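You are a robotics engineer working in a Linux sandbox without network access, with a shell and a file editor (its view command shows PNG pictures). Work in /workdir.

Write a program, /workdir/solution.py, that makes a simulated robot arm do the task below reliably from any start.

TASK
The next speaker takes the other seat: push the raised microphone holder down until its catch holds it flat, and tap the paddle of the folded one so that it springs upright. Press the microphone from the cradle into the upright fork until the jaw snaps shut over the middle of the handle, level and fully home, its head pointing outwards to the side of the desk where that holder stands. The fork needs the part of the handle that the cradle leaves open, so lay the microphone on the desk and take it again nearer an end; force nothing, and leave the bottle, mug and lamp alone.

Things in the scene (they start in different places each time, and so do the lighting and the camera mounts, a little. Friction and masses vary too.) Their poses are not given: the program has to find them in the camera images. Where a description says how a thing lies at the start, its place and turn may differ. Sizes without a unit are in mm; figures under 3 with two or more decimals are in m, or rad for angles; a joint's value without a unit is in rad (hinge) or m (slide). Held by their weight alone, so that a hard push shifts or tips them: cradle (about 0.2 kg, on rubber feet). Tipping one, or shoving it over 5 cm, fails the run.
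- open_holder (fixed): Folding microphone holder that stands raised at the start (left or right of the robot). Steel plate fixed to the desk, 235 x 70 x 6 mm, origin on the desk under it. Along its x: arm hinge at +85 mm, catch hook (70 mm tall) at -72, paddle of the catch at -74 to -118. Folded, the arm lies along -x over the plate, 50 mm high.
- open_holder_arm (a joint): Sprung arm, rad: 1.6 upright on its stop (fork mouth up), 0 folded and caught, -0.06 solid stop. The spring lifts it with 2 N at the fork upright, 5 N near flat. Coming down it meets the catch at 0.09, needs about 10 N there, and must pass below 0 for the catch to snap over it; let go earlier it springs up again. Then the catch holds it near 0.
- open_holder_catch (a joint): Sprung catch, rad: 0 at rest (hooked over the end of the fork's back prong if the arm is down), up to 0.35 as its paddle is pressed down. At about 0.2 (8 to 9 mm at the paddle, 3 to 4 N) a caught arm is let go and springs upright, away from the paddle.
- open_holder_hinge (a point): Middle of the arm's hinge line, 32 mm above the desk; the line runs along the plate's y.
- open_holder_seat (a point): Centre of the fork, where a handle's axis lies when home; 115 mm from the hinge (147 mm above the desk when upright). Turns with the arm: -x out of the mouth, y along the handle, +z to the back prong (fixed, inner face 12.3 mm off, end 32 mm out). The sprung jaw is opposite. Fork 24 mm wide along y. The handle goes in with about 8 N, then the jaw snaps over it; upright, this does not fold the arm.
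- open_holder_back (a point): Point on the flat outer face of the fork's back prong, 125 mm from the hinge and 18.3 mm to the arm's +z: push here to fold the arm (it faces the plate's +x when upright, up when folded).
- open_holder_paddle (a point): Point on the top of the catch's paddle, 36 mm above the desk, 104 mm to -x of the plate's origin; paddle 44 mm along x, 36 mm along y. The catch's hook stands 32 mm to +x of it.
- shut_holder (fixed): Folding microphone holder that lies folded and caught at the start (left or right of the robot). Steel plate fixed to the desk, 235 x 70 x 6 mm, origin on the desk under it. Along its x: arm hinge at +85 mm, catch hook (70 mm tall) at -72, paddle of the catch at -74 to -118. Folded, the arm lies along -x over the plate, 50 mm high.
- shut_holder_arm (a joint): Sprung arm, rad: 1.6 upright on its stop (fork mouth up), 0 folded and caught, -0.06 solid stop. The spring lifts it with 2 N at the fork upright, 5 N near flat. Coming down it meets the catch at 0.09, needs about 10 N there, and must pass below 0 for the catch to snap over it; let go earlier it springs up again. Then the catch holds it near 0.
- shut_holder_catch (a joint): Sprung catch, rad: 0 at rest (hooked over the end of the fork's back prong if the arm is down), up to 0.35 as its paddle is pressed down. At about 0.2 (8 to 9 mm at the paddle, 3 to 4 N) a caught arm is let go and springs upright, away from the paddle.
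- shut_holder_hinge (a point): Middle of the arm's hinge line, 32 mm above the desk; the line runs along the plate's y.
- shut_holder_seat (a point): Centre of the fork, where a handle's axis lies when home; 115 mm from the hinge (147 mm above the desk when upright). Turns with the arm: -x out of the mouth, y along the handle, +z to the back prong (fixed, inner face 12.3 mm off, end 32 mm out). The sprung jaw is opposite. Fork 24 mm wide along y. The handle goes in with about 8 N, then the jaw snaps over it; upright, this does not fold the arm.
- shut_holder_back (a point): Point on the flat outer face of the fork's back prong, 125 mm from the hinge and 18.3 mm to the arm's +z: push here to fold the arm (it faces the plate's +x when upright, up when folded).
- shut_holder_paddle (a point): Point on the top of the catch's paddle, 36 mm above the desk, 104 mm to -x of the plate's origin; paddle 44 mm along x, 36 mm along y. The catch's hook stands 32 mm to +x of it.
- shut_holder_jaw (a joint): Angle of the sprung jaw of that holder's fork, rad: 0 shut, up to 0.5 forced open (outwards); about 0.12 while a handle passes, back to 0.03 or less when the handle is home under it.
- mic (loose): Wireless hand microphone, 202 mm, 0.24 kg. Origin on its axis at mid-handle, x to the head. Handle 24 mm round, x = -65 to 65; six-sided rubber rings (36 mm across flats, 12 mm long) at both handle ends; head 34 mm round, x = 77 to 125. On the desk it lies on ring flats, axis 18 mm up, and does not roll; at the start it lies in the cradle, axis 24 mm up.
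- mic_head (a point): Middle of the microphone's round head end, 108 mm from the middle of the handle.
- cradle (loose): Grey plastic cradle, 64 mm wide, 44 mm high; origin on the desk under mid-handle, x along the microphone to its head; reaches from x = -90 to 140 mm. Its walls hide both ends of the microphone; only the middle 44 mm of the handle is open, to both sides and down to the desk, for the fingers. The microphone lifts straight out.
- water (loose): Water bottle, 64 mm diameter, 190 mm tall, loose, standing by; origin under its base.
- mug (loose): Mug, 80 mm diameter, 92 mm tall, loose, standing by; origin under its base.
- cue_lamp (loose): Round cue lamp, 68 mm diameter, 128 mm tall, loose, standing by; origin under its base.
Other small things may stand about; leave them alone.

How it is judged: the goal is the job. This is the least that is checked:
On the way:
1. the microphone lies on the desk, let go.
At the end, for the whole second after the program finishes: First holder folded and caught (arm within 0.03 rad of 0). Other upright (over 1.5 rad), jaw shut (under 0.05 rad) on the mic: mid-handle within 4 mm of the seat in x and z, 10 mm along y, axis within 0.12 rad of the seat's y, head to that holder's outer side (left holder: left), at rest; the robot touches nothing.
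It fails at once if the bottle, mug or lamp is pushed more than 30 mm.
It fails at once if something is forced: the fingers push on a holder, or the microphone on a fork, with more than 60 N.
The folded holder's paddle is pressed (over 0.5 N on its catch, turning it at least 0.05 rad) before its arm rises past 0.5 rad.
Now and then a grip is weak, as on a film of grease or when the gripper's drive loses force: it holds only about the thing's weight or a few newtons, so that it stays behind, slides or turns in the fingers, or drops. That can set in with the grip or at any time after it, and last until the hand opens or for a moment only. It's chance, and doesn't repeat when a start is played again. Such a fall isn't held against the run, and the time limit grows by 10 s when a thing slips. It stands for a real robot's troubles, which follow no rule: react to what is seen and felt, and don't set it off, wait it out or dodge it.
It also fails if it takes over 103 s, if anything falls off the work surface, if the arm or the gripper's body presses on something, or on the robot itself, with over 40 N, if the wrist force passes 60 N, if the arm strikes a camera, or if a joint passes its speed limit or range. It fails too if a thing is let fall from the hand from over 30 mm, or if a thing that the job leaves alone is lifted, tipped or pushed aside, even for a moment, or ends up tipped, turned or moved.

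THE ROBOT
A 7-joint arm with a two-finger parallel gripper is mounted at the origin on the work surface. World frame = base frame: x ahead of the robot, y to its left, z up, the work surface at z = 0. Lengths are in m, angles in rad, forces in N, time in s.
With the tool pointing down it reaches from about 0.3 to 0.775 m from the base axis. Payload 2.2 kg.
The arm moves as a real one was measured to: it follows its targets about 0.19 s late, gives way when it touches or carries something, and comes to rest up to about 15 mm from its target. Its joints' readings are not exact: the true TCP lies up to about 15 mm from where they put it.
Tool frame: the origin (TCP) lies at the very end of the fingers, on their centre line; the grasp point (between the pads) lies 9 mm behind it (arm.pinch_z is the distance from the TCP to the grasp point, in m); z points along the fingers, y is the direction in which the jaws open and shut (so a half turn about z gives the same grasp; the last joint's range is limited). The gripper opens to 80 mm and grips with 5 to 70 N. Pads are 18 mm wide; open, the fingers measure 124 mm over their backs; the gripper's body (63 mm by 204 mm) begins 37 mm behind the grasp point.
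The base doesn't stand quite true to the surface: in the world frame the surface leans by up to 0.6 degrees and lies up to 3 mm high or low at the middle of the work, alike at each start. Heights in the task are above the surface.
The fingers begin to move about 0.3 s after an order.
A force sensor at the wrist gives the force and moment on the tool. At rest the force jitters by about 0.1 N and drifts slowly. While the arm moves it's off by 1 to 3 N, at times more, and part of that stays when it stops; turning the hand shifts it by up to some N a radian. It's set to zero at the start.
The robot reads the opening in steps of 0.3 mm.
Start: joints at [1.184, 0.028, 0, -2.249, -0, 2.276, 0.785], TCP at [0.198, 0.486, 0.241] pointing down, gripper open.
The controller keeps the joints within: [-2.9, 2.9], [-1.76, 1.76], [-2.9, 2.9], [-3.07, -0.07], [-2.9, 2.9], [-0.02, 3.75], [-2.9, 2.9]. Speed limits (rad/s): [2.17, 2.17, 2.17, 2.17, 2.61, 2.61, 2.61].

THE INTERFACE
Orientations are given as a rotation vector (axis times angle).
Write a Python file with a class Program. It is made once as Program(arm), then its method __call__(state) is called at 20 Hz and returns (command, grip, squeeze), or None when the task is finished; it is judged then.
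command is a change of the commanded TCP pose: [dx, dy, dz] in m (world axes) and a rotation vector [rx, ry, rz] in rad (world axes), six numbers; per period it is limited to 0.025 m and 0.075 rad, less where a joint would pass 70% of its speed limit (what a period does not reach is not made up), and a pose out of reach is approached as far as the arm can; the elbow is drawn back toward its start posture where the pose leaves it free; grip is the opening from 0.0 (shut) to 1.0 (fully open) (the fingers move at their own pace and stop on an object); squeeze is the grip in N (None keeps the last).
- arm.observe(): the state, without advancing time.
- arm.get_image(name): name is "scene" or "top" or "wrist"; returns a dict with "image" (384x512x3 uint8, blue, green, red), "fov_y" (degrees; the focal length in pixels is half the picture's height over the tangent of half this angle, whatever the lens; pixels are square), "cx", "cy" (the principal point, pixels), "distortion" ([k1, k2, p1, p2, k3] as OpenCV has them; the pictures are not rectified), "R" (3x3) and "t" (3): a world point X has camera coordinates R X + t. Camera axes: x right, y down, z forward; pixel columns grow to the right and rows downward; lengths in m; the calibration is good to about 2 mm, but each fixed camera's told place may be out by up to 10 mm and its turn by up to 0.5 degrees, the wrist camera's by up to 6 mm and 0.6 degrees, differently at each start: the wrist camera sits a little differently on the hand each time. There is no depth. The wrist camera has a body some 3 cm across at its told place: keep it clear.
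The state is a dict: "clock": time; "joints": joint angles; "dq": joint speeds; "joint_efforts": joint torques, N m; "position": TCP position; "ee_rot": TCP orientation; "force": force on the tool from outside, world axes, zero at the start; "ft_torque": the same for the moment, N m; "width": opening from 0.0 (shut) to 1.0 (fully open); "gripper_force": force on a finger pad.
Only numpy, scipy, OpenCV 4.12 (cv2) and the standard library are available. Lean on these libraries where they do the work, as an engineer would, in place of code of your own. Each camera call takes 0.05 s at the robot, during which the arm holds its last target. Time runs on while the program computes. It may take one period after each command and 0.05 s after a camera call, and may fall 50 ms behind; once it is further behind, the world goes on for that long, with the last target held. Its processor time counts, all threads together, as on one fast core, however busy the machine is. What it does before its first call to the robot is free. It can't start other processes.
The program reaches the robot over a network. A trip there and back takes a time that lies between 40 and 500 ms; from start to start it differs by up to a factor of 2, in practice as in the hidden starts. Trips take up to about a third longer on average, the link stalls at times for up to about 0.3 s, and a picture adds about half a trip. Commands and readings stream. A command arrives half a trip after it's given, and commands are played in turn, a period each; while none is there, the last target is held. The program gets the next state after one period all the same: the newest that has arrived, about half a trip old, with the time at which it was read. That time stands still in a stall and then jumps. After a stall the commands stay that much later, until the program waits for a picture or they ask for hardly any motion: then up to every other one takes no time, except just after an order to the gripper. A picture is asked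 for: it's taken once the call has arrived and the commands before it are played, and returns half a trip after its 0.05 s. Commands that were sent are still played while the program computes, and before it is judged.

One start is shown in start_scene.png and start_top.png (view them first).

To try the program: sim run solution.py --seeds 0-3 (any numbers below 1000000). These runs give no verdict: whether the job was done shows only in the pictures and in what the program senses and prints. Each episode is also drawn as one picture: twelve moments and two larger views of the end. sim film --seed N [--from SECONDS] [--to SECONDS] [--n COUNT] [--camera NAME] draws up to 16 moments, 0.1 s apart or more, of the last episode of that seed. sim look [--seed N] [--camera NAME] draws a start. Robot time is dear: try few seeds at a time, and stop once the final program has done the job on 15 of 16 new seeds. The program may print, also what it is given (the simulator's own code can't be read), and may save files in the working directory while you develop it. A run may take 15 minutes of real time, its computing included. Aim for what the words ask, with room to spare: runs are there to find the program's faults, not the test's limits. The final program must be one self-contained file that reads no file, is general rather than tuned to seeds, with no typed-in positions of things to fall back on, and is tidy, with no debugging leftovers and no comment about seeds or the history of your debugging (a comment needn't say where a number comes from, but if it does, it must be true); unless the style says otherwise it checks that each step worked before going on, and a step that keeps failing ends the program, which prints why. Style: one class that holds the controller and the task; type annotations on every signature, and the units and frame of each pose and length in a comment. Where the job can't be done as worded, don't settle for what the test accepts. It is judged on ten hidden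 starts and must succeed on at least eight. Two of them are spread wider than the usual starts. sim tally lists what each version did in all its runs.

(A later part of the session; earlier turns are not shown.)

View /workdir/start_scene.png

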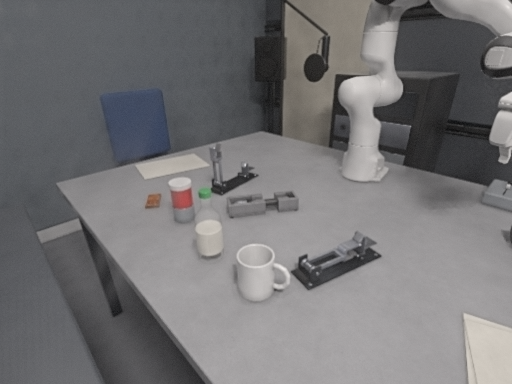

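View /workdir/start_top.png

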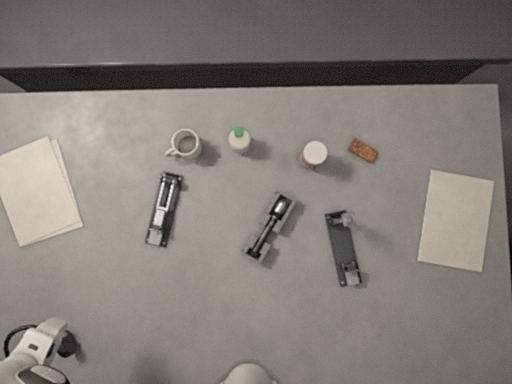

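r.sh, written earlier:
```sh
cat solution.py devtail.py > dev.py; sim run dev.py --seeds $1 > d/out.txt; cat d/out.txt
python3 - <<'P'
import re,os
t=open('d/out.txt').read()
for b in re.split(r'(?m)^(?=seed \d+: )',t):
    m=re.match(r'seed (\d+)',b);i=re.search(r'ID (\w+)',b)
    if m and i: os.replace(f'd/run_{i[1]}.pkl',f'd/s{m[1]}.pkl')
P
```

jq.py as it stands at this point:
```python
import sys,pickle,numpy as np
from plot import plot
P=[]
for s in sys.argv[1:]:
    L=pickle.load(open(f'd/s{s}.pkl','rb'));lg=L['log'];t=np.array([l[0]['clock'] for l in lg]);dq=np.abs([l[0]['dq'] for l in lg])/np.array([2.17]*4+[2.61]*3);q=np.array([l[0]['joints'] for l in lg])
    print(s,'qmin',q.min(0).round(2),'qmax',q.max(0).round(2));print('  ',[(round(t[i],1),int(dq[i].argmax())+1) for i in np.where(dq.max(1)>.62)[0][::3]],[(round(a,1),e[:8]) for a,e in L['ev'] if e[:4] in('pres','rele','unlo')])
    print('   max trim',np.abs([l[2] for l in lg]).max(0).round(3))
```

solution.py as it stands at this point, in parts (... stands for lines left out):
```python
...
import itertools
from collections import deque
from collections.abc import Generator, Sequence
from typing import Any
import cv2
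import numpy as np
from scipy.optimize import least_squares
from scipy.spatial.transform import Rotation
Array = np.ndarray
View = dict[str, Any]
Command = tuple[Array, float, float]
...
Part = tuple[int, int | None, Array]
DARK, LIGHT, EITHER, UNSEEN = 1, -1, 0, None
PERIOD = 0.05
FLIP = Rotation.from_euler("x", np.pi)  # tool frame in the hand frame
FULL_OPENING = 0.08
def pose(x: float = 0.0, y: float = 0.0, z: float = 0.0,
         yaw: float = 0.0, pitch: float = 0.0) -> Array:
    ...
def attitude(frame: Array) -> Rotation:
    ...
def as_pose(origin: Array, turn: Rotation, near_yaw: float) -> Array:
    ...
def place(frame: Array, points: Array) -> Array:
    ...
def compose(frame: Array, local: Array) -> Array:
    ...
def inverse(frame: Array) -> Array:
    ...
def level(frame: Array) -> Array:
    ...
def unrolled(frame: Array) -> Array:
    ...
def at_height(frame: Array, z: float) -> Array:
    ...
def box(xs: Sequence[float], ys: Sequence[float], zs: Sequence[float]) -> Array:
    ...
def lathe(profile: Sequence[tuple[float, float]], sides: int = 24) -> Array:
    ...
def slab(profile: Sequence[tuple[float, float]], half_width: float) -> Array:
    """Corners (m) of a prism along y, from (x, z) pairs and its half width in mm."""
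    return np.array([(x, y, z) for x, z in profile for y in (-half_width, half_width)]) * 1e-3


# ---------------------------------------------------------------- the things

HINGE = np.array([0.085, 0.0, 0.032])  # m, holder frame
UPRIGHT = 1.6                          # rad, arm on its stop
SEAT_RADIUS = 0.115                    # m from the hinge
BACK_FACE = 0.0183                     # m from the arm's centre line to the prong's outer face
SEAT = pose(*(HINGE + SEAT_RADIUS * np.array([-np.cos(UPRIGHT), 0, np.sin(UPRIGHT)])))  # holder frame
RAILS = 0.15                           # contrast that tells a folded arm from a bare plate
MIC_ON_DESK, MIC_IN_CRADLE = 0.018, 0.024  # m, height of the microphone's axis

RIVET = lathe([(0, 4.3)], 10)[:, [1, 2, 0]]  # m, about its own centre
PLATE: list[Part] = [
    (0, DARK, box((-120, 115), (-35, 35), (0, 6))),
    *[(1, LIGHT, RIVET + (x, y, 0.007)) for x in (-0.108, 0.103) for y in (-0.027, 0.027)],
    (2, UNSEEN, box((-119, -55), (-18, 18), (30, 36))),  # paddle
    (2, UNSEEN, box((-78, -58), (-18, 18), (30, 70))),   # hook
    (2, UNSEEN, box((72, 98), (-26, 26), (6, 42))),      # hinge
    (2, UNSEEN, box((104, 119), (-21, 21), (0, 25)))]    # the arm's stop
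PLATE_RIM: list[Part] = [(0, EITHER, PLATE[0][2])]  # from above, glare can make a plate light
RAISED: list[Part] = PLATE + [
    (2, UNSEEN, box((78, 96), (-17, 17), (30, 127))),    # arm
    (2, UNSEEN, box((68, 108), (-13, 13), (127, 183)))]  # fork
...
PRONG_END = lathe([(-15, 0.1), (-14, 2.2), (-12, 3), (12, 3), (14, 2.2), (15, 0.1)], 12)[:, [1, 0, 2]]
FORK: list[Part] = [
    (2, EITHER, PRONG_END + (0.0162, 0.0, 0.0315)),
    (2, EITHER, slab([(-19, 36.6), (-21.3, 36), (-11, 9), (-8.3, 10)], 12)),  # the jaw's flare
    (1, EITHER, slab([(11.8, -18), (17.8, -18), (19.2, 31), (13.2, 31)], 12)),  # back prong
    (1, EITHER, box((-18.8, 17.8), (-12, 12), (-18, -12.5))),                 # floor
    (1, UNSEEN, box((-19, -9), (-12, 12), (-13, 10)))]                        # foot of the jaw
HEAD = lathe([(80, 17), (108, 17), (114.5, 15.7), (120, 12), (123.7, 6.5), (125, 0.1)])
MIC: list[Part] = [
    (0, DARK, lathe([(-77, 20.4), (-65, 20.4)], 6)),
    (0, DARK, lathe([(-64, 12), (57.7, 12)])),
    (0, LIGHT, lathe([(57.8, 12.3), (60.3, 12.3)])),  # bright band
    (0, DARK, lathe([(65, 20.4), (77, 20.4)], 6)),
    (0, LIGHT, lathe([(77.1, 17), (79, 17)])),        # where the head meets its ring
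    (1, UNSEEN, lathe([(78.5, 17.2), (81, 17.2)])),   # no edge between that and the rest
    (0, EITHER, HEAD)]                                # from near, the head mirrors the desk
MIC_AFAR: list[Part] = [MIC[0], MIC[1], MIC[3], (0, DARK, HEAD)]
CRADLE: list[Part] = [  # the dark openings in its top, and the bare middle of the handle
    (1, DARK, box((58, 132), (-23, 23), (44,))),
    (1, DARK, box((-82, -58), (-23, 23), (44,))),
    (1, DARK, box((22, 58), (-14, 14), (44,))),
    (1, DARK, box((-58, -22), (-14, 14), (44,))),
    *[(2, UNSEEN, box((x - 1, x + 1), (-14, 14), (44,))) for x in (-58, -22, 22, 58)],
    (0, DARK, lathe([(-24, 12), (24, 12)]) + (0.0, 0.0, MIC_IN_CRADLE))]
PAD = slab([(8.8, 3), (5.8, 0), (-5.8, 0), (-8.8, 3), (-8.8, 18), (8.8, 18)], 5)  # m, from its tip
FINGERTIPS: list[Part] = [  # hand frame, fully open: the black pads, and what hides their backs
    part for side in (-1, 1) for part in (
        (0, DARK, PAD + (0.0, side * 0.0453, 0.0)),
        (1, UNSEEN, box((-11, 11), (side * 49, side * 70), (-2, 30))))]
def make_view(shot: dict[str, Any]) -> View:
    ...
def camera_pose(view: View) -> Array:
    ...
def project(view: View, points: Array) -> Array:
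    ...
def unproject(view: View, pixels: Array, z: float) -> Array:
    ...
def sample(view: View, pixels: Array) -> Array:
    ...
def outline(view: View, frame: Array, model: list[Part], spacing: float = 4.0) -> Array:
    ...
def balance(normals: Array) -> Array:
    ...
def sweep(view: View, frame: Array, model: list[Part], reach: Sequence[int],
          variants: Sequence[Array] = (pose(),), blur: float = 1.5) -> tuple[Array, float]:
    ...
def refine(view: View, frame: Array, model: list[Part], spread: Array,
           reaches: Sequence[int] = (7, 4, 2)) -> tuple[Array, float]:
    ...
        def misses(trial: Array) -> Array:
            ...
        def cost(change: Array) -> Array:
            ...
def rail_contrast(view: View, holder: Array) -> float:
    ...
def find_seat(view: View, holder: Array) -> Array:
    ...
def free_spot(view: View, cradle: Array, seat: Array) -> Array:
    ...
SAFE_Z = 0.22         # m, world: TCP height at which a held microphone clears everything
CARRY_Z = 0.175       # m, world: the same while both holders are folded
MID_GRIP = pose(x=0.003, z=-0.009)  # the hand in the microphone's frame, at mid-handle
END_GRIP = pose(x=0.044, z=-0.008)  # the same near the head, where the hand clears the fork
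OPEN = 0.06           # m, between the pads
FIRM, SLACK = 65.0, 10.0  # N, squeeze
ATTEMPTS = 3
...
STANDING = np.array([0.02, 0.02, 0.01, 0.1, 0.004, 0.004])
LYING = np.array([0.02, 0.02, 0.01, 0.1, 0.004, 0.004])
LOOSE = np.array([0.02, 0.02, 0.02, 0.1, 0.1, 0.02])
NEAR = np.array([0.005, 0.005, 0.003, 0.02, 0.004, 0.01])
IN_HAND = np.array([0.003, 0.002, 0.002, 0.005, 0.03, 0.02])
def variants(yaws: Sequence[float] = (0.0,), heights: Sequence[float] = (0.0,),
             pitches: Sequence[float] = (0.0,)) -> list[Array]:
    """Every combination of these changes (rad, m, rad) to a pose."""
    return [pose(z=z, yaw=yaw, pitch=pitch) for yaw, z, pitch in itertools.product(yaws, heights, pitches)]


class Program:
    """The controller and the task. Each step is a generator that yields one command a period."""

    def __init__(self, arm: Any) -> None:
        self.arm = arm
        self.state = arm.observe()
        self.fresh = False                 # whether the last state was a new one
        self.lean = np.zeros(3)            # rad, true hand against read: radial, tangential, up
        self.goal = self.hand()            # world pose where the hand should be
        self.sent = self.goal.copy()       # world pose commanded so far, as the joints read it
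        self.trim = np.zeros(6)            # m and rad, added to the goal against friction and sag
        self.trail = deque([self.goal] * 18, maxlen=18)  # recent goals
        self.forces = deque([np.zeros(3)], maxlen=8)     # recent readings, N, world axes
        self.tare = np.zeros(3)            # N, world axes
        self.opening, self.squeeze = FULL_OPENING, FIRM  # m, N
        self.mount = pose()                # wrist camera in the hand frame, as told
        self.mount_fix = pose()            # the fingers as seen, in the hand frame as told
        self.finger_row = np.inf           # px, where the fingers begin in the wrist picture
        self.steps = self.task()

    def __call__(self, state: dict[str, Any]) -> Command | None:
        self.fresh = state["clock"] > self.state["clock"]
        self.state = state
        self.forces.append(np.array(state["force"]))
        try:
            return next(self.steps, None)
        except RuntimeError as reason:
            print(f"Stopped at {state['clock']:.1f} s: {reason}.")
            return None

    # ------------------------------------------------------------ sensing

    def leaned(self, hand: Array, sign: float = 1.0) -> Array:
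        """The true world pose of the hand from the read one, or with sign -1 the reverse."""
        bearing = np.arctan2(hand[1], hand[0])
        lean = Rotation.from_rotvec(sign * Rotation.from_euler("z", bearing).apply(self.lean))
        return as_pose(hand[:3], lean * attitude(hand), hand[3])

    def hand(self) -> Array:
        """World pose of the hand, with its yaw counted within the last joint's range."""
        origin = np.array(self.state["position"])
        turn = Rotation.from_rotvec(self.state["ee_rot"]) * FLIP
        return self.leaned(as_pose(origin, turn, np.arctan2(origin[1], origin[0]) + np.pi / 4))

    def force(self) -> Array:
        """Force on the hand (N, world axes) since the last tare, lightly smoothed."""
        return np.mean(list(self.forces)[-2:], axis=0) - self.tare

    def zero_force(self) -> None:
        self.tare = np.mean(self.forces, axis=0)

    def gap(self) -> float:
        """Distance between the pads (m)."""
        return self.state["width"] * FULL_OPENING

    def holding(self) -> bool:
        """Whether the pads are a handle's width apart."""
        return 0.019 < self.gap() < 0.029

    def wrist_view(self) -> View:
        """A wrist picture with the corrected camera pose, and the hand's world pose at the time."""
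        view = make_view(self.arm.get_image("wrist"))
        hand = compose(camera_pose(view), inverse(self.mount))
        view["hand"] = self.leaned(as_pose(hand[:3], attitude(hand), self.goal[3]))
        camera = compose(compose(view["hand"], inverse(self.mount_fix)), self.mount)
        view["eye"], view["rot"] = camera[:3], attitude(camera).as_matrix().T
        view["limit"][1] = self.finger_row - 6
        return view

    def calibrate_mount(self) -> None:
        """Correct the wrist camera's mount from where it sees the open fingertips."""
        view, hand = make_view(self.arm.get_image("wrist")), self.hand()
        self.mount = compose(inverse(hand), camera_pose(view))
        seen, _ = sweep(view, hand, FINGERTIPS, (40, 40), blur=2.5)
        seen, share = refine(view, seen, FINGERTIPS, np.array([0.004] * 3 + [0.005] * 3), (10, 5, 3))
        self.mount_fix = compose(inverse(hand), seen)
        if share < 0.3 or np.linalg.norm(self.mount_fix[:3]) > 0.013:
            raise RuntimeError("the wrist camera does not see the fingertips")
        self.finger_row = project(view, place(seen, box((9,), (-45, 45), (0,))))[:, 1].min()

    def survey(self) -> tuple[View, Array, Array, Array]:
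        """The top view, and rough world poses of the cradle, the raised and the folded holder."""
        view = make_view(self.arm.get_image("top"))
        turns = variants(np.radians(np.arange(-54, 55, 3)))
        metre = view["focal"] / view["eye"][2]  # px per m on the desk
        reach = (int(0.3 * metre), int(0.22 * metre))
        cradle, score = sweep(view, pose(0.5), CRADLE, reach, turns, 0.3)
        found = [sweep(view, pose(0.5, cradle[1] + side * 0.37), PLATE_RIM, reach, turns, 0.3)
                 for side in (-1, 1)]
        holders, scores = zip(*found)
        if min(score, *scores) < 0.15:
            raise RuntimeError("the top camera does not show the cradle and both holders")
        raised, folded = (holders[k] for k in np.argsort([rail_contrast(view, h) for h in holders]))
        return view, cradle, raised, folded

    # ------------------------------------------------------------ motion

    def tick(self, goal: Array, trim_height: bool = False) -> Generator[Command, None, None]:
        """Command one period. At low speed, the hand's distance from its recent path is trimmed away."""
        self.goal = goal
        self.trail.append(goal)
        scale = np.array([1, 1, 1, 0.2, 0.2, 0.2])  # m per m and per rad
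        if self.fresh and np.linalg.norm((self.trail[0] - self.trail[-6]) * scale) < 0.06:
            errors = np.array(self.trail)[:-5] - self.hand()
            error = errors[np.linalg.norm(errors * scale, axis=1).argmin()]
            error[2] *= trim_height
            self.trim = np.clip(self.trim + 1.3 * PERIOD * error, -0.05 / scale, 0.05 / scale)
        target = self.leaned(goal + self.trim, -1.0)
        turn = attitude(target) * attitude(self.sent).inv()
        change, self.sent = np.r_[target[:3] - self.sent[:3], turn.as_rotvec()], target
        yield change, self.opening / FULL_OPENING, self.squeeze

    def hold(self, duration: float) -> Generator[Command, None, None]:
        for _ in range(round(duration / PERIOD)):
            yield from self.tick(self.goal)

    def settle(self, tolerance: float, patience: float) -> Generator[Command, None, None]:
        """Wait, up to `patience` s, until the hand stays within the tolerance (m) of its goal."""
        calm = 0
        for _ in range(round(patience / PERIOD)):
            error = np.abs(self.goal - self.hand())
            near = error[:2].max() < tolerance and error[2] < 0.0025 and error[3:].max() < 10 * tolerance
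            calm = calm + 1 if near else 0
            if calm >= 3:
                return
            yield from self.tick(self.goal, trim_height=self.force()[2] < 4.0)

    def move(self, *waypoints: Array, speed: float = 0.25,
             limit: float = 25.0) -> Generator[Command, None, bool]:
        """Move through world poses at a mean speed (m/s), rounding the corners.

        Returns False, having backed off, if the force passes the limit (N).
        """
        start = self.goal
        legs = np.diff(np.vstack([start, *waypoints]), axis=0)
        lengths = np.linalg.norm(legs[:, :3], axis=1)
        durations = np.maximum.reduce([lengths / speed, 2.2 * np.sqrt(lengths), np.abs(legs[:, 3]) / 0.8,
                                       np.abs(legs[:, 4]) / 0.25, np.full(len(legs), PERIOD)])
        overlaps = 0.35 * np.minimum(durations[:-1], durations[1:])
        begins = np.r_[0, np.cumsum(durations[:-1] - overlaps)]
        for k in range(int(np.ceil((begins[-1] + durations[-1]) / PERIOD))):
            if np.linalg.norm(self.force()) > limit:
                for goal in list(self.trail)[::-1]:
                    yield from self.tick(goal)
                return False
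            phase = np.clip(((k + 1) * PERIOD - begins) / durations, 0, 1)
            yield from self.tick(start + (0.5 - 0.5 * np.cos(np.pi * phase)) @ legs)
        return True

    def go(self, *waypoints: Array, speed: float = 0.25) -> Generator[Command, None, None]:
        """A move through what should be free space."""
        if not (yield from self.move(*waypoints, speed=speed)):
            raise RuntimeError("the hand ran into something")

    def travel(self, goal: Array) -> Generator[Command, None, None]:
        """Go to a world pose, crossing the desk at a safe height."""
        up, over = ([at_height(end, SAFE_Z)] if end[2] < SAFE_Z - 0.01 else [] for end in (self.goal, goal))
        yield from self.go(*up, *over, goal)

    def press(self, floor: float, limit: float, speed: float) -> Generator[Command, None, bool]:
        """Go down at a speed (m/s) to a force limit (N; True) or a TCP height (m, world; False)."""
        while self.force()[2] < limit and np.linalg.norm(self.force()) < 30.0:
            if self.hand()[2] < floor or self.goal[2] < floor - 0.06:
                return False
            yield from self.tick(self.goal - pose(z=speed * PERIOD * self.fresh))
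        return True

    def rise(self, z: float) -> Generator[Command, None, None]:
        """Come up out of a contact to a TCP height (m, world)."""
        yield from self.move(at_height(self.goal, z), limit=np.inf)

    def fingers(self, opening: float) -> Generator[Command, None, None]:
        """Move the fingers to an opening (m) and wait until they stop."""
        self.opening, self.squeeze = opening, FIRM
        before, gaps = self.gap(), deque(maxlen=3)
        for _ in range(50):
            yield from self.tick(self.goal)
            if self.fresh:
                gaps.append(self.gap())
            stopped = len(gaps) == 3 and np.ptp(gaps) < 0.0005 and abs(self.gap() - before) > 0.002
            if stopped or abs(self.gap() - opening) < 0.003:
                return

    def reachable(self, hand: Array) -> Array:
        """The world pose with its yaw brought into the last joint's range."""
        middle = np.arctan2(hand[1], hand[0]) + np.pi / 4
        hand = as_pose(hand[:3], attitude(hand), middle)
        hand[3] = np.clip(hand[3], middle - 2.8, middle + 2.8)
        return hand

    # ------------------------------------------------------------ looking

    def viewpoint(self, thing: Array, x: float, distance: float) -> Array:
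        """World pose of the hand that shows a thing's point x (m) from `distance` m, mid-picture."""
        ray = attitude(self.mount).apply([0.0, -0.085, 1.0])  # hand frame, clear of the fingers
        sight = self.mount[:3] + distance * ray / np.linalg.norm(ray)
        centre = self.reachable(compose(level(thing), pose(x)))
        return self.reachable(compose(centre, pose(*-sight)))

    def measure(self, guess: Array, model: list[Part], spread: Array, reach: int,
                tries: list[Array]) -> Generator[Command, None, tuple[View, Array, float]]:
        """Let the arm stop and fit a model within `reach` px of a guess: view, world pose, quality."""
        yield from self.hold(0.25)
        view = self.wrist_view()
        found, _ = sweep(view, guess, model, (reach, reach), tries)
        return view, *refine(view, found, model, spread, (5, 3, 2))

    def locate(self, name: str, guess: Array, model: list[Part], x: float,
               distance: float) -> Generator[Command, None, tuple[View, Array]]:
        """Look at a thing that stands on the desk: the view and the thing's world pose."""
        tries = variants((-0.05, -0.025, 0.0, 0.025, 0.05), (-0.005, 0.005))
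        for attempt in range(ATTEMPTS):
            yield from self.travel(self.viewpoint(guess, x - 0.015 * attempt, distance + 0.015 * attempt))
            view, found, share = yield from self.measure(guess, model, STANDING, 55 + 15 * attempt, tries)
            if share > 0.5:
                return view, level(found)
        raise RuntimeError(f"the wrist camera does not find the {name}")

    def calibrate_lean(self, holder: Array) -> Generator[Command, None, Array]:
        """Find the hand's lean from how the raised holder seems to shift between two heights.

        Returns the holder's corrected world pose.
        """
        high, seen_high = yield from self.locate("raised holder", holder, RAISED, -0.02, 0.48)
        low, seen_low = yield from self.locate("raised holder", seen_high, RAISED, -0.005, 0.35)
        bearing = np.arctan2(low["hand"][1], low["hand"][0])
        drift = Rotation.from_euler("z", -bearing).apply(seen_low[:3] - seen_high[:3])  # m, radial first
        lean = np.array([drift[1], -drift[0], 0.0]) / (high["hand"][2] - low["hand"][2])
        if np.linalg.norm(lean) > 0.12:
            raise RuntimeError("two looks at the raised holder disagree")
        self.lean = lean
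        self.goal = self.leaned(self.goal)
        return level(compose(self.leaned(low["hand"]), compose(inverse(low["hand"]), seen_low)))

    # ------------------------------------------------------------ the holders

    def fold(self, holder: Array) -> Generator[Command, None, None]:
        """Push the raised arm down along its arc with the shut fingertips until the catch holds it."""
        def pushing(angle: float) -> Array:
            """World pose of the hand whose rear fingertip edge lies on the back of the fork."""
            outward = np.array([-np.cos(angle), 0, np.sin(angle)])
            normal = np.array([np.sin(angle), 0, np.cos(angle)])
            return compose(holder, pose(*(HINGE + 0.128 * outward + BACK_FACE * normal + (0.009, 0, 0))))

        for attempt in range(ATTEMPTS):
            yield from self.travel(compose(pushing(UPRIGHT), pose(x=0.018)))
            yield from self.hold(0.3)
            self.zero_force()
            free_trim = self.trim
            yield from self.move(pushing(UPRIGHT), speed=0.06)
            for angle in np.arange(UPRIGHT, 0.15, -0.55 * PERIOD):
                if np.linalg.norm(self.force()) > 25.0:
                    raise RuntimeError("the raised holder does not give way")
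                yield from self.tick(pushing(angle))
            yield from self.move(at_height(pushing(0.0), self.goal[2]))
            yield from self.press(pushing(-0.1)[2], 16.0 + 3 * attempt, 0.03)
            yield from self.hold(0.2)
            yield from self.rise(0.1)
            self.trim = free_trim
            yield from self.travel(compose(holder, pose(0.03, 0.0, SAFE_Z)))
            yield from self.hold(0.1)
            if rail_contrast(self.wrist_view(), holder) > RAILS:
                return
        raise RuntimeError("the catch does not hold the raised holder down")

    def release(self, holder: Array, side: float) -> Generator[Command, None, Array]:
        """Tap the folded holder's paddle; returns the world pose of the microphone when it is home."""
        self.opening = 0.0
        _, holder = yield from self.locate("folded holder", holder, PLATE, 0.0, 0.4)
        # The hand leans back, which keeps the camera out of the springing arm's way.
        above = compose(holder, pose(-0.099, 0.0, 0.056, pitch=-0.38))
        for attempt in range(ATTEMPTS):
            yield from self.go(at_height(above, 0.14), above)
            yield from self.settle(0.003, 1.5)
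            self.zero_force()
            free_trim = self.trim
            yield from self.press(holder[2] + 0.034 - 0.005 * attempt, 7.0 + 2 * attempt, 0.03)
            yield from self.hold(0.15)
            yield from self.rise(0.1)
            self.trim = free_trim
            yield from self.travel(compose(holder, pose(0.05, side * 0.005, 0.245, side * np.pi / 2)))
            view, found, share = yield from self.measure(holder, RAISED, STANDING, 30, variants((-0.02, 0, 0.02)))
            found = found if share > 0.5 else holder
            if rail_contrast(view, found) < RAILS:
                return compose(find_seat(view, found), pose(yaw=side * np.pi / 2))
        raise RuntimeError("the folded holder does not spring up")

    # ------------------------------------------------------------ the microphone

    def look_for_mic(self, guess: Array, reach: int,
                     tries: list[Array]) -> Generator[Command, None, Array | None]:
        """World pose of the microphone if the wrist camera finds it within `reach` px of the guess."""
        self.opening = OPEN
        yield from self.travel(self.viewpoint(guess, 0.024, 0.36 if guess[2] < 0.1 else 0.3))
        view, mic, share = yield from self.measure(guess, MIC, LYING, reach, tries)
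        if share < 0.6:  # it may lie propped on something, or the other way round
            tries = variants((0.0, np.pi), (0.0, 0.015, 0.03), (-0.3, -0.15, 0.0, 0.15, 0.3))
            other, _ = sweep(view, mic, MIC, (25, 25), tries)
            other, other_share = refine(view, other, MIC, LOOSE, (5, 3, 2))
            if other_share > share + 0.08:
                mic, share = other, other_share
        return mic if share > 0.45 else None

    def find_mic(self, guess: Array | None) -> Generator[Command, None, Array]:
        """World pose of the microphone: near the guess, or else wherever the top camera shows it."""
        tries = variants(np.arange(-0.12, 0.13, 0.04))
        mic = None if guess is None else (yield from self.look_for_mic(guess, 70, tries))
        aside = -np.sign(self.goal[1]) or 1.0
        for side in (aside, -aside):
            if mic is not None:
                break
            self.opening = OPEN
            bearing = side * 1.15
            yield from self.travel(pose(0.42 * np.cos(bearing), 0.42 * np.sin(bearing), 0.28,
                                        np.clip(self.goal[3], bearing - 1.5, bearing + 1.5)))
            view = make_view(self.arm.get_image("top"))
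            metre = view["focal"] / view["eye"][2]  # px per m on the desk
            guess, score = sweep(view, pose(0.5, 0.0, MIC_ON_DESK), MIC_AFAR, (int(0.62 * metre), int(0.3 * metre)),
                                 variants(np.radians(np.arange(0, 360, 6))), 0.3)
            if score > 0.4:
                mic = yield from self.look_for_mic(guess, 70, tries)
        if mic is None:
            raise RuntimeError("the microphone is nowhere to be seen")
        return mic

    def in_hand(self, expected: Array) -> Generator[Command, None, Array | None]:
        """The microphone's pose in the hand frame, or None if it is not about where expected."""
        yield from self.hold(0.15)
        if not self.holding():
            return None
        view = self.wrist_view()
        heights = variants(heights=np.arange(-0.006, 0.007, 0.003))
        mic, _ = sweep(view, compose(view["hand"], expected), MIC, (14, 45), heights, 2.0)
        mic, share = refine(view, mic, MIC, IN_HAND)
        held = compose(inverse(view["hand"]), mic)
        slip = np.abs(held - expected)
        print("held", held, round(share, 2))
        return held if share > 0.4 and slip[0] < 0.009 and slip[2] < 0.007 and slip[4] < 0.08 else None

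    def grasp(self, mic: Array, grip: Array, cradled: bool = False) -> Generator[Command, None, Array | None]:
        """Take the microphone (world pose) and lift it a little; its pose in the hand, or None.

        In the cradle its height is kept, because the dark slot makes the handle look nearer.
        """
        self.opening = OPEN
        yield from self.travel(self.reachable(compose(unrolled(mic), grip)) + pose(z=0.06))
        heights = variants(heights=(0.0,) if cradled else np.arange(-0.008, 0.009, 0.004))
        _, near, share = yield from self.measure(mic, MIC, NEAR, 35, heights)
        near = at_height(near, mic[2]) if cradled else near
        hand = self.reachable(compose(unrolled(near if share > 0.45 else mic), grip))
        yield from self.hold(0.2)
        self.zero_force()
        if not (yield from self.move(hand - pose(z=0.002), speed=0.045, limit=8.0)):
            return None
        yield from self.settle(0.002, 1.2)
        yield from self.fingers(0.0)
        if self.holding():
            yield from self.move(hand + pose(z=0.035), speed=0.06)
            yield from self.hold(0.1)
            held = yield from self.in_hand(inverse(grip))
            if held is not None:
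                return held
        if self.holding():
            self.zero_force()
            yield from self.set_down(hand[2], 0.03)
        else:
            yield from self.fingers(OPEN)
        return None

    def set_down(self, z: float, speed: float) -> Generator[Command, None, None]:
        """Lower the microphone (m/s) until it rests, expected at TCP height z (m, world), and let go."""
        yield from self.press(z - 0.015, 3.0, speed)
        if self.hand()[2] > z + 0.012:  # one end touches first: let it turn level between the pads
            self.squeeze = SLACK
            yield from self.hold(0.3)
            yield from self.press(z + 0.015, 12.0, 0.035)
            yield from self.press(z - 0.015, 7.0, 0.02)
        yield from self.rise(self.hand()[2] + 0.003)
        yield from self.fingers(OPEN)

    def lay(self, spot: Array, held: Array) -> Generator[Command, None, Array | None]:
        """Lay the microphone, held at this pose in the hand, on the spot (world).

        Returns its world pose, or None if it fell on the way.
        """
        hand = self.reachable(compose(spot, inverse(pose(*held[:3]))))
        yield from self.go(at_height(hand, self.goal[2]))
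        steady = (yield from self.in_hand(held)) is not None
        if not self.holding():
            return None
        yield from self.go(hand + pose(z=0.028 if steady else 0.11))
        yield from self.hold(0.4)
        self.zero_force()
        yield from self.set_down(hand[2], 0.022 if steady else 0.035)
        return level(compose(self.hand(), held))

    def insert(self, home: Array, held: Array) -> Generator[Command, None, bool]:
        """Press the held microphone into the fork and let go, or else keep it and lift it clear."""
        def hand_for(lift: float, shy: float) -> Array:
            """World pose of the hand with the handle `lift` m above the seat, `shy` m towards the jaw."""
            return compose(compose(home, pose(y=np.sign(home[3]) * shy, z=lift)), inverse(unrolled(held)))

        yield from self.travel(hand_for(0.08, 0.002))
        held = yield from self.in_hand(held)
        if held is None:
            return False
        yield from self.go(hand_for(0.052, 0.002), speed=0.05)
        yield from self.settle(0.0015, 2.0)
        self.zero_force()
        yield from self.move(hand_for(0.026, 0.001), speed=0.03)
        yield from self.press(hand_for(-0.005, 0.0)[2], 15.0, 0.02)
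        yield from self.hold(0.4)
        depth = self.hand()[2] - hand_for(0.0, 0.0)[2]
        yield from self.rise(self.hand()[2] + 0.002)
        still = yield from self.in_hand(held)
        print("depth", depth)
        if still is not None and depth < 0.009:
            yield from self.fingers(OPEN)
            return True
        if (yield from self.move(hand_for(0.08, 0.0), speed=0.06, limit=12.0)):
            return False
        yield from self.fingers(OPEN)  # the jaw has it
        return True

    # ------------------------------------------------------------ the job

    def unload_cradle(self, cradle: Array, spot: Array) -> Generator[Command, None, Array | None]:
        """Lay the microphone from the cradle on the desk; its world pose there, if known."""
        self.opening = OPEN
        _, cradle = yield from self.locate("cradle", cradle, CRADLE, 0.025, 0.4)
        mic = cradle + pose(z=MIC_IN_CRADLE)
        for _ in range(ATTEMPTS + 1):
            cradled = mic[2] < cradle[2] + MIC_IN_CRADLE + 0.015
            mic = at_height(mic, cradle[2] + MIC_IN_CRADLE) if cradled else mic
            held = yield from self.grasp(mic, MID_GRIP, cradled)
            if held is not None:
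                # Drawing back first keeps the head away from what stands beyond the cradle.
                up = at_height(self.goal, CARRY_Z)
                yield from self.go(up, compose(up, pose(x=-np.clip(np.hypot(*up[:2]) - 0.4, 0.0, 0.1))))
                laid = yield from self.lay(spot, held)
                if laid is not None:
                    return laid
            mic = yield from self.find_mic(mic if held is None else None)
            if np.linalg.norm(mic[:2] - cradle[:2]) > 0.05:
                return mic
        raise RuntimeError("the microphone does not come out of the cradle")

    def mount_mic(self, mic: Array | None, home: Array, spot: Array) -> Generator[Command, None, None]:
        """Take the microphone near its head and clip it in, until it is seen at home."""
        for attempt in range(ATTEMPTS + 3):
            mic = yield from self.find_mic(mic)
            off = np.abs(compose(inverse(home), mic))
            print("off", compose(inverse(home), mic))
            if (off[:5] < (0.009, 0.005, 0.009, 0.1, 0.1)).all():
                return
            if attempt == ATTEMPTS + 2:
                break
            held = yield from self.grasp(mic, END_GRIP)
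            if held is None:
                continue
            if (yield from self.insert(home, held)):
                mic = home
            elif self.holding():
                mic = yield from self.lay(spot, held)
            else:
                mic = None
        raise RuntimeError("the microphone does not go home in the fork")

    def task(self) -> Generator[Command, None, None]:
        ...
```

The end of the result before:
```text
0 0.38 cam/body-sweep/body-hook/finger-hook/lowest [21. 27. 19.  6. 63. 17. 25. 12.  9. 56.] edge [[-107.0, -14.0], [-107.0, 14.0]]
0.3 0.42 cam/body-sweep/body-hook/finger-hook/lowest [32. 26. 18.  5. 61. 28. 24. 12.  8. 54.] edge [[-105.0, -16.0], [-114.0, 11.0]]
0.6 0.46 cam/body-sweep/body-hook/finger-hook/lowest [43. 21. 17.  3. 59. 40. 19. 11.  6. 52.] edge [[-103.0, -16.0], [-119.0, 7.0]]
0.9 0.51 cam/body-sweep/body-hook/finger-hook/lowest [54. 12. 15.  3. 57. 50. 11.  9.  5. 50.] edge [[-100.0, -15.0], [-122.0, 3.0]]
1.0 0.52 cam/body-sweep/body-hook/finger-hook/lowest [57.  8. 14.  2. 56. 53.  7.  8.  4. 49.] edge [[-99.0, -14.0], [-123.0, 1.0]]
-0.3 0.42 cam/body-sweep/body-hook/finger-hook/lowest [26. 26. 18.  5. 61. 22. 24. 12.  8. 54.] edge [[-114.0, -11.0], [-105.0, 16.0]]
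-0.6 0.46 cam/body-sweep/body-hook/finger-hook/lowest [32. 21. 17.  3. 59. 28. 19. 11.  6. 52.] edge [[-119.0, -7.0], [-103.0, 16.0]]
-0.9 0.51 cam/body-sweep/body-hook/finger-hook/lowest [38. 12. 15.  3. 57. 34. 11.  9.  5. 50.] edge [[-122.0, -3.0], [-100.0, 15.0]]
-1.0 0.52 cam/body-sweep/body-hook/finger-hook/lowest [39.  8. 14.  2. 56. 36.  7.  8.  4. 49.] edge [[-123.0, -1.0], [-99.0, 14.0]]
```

```bash
cd /workdir; python3 - <<'E'
s=open('solution.py').read()
def rep(a,b):
    global s
    assert a in s,a
    s=s.replace(a,b)
rep('''        # The hand leans back, which keeps the camera out of the springing arm's way.
        above = compose(holder, pose(-0.099, 0.0, 0.056, pitch=-0.38))
''','''        # The hand leans back, which keeps it and the camera out of the springing arm's way. It leans
        # straight towards the robot's base, since any other way swings the wrist joints far round.
        paddle = place(holder, PADDLE)
        turn = np.clip(np.arctan2(paddle[1], paddle[0]) - holder[3], -0.9, 0.9)
        above = compose(holder, pose(-0.099 - 0.008 * abs(np.sin(turn)), 0.0, 0.058, turn, -0.38 - 0.14 * abs(turn)))
''')
rep("UPRIGHT = 1.6 ","PADDLE = np.array([-0.104, 0.0, 0.036])  # m, holder frame\nUPRIGHT = 1.6 ")
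rep('''            yield from self.press(holder[2] + 0.034 - 0.005 * attempt, 7.0 + 2 * attempt, 0.03)
            yield from self.hold(0.15)
            yield from self.rise(0.1)
            self.trim = free_trim
            yield from self.travel(compose(holder, pose(0.05, side * 0.005, 0.245, side * np.pi / 2)))
''','''            yield from self.press(paddle[2] - 0.001 - 0.005 * attempt, 7.0 + 2 * attempt, 0.03)
            yield from self.hold(0.15)
            yield from self.rise(0.09)
            self.trim = free_trim
            yield from self.go(pose(*self.goal[:2], SAFE_Z, self.goal[3], -0.15),
                               compose(holder, pose(0.05, side * 0.005, 0.245, side * np.pi / 2)))
''')
rep('''        legs = np.diff(np.vstack([start, *waypoints]), axis=0)
        lengths = np.linalg.norm(legs[:, :3], axis=1)
        durations = np.maximum.reduce([lengths / speed, 2.2 * np.sqrt(lengths), np.abs(legs[:, 3]) / 0.8,
                                       np.abs(legs[:, 4]) / 0.25, np.full(len(legs), PERIOD)])
''','''        path = np.vstack([start, *waypoints])
        legs = np.diff(path, axis=0)
        lengths = np.linalg.norm(legs[:, :3], axis=1)
        swings = np.diff(np.arctan2(path[:, 1], path[:, 0]))  # rad, about the base
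        durations = np.maximum.reduce([lengths / speed, 2.2 * np.sqrt(lengths), np.abs(swings) / 0.6,
                                       np.abs(legs[:, 3] - swings) / 0.85, np.abs(legs[:, 4]) / 0.35,
                                       np.full(len(legs), PERIOD)])
''')
a=s.index("        calm = 0\n");b=s.index("    def move(")
s=s[:a]+'''        allowed = np.array([tolerance, tolerance, 0.0025, *[10 * tolerance] * 3])  # m, rad
        errors = deque(maxlen=4)
        for _ in range(round(patience / PERIOD)):
            if self.fresh:
                errors.append(self.goal - self.hand())
            if len(errors) == 4 and (np.abs(errors) < allowed).all() and np.ptp(errors, axis=0)[2] < 0.001:
                return
            yield from self.tick(self.goal, trim_height=self.force()[2] < 4.0)

'''+s[b:]
rep("until the hand stays within the tolerance (m) of its goal","until the hand rests within the tolerance (m) of its goal")
rep('''        yield from self.hold(0.2)
        self.zero_force()
        if not (yield from self.move(hand - pose(z=0.002), speed=0.045, limit=8.0)):
''','''        yield from self.hold(0.2)
        self.zero_force()
        self.trim = self.trim + pose(z=np.clip(self.goal[2] - self.hand()[2] - 0.001, -0.02, 0.02))
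        if not (yield from self.move(hand, speed=0.045, limit=8.0)):
''')
a=s.index("    def in_hand(");b=s.index("    def grasp(")
s=s[:a]+'''    def in_hand(self, grip: Array) -> Generator[Command, None, Array | None]:
        """The microphone's pose in the hand frame, or None if it has slid or turned from this grip."""
        yield from self.hold(0.15)
        if not self.holding():
            return None
        view = self.wrist_view()
        heights = variants(heights=np.arange(-0.006, 0.01, 0.003))
        mic, _ = sweep(view, compose(view["hand"], inverse(grip)), MIC, (14, 45), heights, 2.0)
        mic, share = refine(view, mic, MIC, IN_HAND)
        held = compose(inverse(view["hand"]), mic)
        ring_height = place(held, np.array([0.071, 0.0, 0.0]))[2]  # m above the fingertips
        print("held", held, round(share, 2), round(ring_height, 4))
        steady = abs(held[0] + grip[0]) < 0.012 and 0.002 < ring_height < 0.022 and abs(held[4]) < 0.09
        return held if share > 0.4 and steady else None

'''+s[b:]
rep("self.in_hand(inverse(grip))","self.in_hand(grip)")
a=s.index("    def lay(");b=s.index("    # ------------------------------------------------------------ the job")
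s=s[:a]+'''    def lay(self, spot: Array, grip: Array) -> Generator[Command, None, Array | None]:
        """Lay the microphone, held in this grip, on the spot (world).

        Returns its world pose, or None if it fell on the way.
        """
        hand = self.reachable(compose(spot, grip))
        yield from self.go(at_height(hand, self.goal[2]))
        steady = (yield from self.in_hand(grip)) is not None
        if not self.holding():
            return None
        yield from self.go(hand + pose(z=0.028 if steady else 0.11))
        yield from self.hold(0.4)
        self.zero_force()
        yield from self.set_down(hand[2], 0.022 if steady else 0.035)
        return at_height(level(compose(self.hand(), inverse(grip))), spot[2])

    def insert(self, home: Array, held: Array) -> Generator[Command, None, bool]:
        """Press the microphone into the fork and let go (True), or else keep it and lift it clear.

        home is its world pose in the fork, held its pose in the hand frame.
        """
        def hand_for(lift: float, shy: float) -> Array:
            """World pose of the hand with the handle `lift` m above the seat, `shy` m towards the jaw."""
            return compose(compose(home, pose(y=np.sign(home[3]) * shy, z=lift)), inverse(unrolled(held)))

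        yield from self.travel(hand_for(0.08, 0.002))
        held = yield from self.in_hand(END_GRIP)
        if held is None:
            return False
        yield from self.go(hand_for(0.052, 0.002), speed=0.05)
        yield from self.settle(0.0015, 2.0)
        self.zero_force()
        yield from self.move(hand_for(0.026, 0.001), speed=0.03)
        yield from self.press(hand_for(-0.005, 0.0)[2], 14.0, 0.02)
        yield from self.hold(0.4)
        yield from self.rise(self.hand()[2] + 0.002)
        pressed = yield from self.in_hand(END_GRIP)
        seated = pressed is not None and compose(self.hand(), pressed)[2] < home[2] + 0.009
        print("depth", seated and compose(inverse(home), compose(self.hand(), pressed)))
        if not seated and (yield from self.move(hand_for(0.08, 0.0), speed=0.06, limit=12.0)):
            return False
        yield from self.fingers(OPEN)  # also when the jaw resists the lift, and so has it
        return True

'''+s[b:]
rep("laid = yield from self.lay(spot, held)","laid = yield from self.lay(spot, MID_GRIP)")
rep("mic = yield from self.lay(spot, held)","mic = yield from self.lay(spot, END_GRIP)")
open('solution.py','w').write(s)
E
sed -i 's/(round(t\[i\],1),/(float(round(t[i],1)),/' jq.py
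for s in 71 54 6; do bash r.sh $s; done; python3 jq.py 71 54 6
```

```text
seed 71: ran (70.23 s, 0.66 s of it while the program computed)
  peaks (forces smoothed over 0.04 s; joint_speed as a share of its limit): {'wrist_N': 28.66, 'joint_speed': 0.7}
  printed:
    held [-0.0008  0.0009  0.0211 -0.0008  0.0572 -0.0066] 0.6 0.0171
    held [-0.0016  0.0007  0.0123 -0.003   0.002  -0.0207] 0.59 0.0121
    off [-0.4215 -0.1562 -0.1274  0.2688 -0.0002  0.    ]
    held [-0.044   0.0007  0.0198  0.0158  0.0326  0.0048] 0.8 0.0175
    held [-0.0442  0.0014  0.0192  0.0093  0.028  -0.0047] 0.7 0.0172
    held [-0.0443  0.0004  0.0186  0.0149  0.0241 -0.0017] 0.76 0.0168
    depth [ 0.0015 -0.0006  0.0038  0.0032 -0.0104  0.0102]
    off [-0.0041 -0.0023  0.0028 -0.0174  0.0009 -0.    ]
    Done at 68.4 s.
    ID e25b9c lean [0.0492 0.0111 0.    ] fix [-0.0028  0.0002 -0.0003]
seed 71 drawn, picture: /workdir/pics/film_12_71.png
1 run
seed 54: ran (123.07 s, 3.67 s of it while the program computed)
  peaks (forces smoothed over 0.04 s; joint_speed as a share of its limit): {'wrist_N': 37.78, 'joint_speed': 0.71}
  printed:
    held [-0.006  -0.0009  0.0162  0.0028 -0.0064  0.0014] 0.71 0.0166
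    held [-0.006  -0.0002  0.0091  0.0025 -0.0003 -0.0093] 0.73 0.0091
    off [-0.402   0.0712 -0.1396 -0.3514  0.0003 -0.0001]
    off [-0.4038  0.0722 -0.1329 -0.3404 -0.     -0.0002]
    held [-0.0444  0.0032  0.004  -0.0006 -0.0052  0.0024] 0.27 0.0044
    off [-0.3997  0.0846 -0.133  -0.3646 -0.0005 -0.0002]
    held [-0.0353 -0.0026  0.0063 -0.0037 -0.0347  0.0023] 0.49 0.0087
    held [-0.036  -0.003   0.007  -0.0022 -0.0124  0.0057] 0.5 0.0079
    held [-0.0361 -0.003   0.0065 -0.0037 -0.0159  0.0109] 0.52 0.0076
    depth [-0.0025  0.0196 -0.0146 -0.206  -0.0023  0.0101]
    off [ 0.0207  0.0424 -0.1317  0.0921  0.0001 -0.    ]
    held [-0.0428  0.0033  0.007  -0.0022 -0.0029  0.0035] 0.36 0.0072
    off [ 0.0167  0.0555 -0.1401  0.0268  0.0002 -0.    ]
    ID 435ad4 lean [0.036  0.0106 0.    ] fix [-0.0013  0.0029 -0.0036]
    held [-0.0414  0.0013  0.0018  0.0021 -0.0054  0.0026] 0.45 0.0022
    held [-0.0405  0.0011  0.002   0.0011 -0.0092  0.0017] 0.42 0.0026
    ID 435ad4 lean [0.036  0.0106 0.    ] fix [-0.0013  0.0029 -0.0036]
    held [-0.036   0.0028  0.0113  0.0046 -0.0366 -0.0041] 0.5 0.0139
    depth [ 0.0021  0.0273 -0.0041 -0.1993 -0.0325  0.0034]
    ID 435ad4 lean [0.036  0.0106 0.    ] fix [-0.0013  0.0029 -0.0036]
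    off [ 0.0294  0.0107 -0.0196  2.9549  0.3098 -0.0012]
    Stopped at 120.7 s: the microphone does not go home in the fork.
    ID 435ad4 lean [0.036  0.0106 0.    ] fix [-0.0013  0.0029 -0.0036]
seed 54 drawn, picture: /workdir/pics/film_13_54.png
1 run
seed 6: ran (75.97 s, 1.04 s of it while the program computed)
  peaks (forces smoothed over 0.04 s; joint_speed as a share of its limit): {'wrist_N': 51.61, 'joint_speed': 0.7}
  printed:
    held [-0.0048  0.0012  0.0094  0.0043 -0.0024  0.0343] 0.68 0.0096
    held [-0.0041  0.0004  0.0093  0.002  -0.0299 -0.0181] 0.63 0.0114
    off [ 0.1734 -0.166  -0.1284  0.0061 -0.0003 -0.    ]
    off [ 0.1744 -0.1683 -0.1275  0.0157 -0.0004  0.    ]
    off [ 0.1741 -0.1667 -0.1271  0.0016  0.      0.0001]
    held [-0.0448 -0.      0.0182  0.0029  0.0156  0.0004] 0.86 0.0171
    held [-0.0448  0.0003  0.0184 -0.0003  0.0177  0.0069] 0.91 0.0172
    held [-0.0448  0.0003  0.0183 -0.0001  0.0273  0.0108] 0.93 0.0163
    depth [ 0.0005 -0.0027  0.0026  0.039   0.0087  0.0193]
    off [ 0.0002 -0.0015  0.0037 -0.0179  0.0019  0.0001]
    Done at 74.2 s.
    ID bd60d3 lean [0.0385 0.0026 0.    ] fix [-0.0007 -0.0022  0.004 ]
seed 6 drawn, picture: /workdir/pics/film_14_6.png
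1 run
71 qmin [-2.05 -0.42 -0.52 -2.83 -2.39  1.95  0.31] qmax [ 1.18  0.61  0.93 -1.75  0.11  3.21  2.83]
   [(37.1, 1), (37.3, 5), (37.4, 5), (37.6, 5), (38.4, 7), (43.5, 5), (43.7, 5), (43.8, 5), (44.0, 5), (48.9, 5)] [(10.9, 'press (2'), (30.4, 'press (1'), (31.6, 'unload_c'), (41.8, 'press (2'), (44.8, 'release '), (64.5, 'press (3')]
   max trim [0.05  0.013 0.05  0.19  0.206 0.076]
54 qmin [-0.7  -0.76 -0.55 -3.   -2.43  1.84 -0.48] qmax [ 1.18  0.76  0.95 -1.35  0.17  3.2   2.85]
   [(37.8, 5), (38.0, 5), (38.2, 5), (38.3, 5), (38.4, 5), (42.6, 5), (42.8, 5), (43.0, 5), (43.1, 5), (43.2, 5), (43.4, 7), (43.6, 7), (43.7, 7), (47.5, 5), (47.7, 5)] [(13.1, 'press (2'), (31.5, 'press (1'), (32.7, 'unload_c'), (41.1, 'press (1'), (43.9, 'release '), (60.4, 'press (1'), (78.6, 'press (2'), (99.0, 'press (1'), (117.1, 'press (2')]
   max trim [0.05  0.04  0.04  0.25  0.2   0.205]
6 qmin [-1.75 -0.11 -0.29 -2.75 -2.32  1.92  0.1 ] qmax [ 1.18  0.64  1.14 -1.62  0.08  3.11  2.82]
   [(35.2, 5), (35.3, 5), (35.5, 5), (35.6, 5), (39.7, 5), (39.9, 5), (40.0, 5)] [(11.3, 'press (2'), (29.7, 'press (1'), (30.8, 'unload_c'), (38.3, 'press (1'), (41.3, 'release '), (70.2, 'press (3')]
   max trim [0.028 0.023 0.05  0.25  0.161 0.127]
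```

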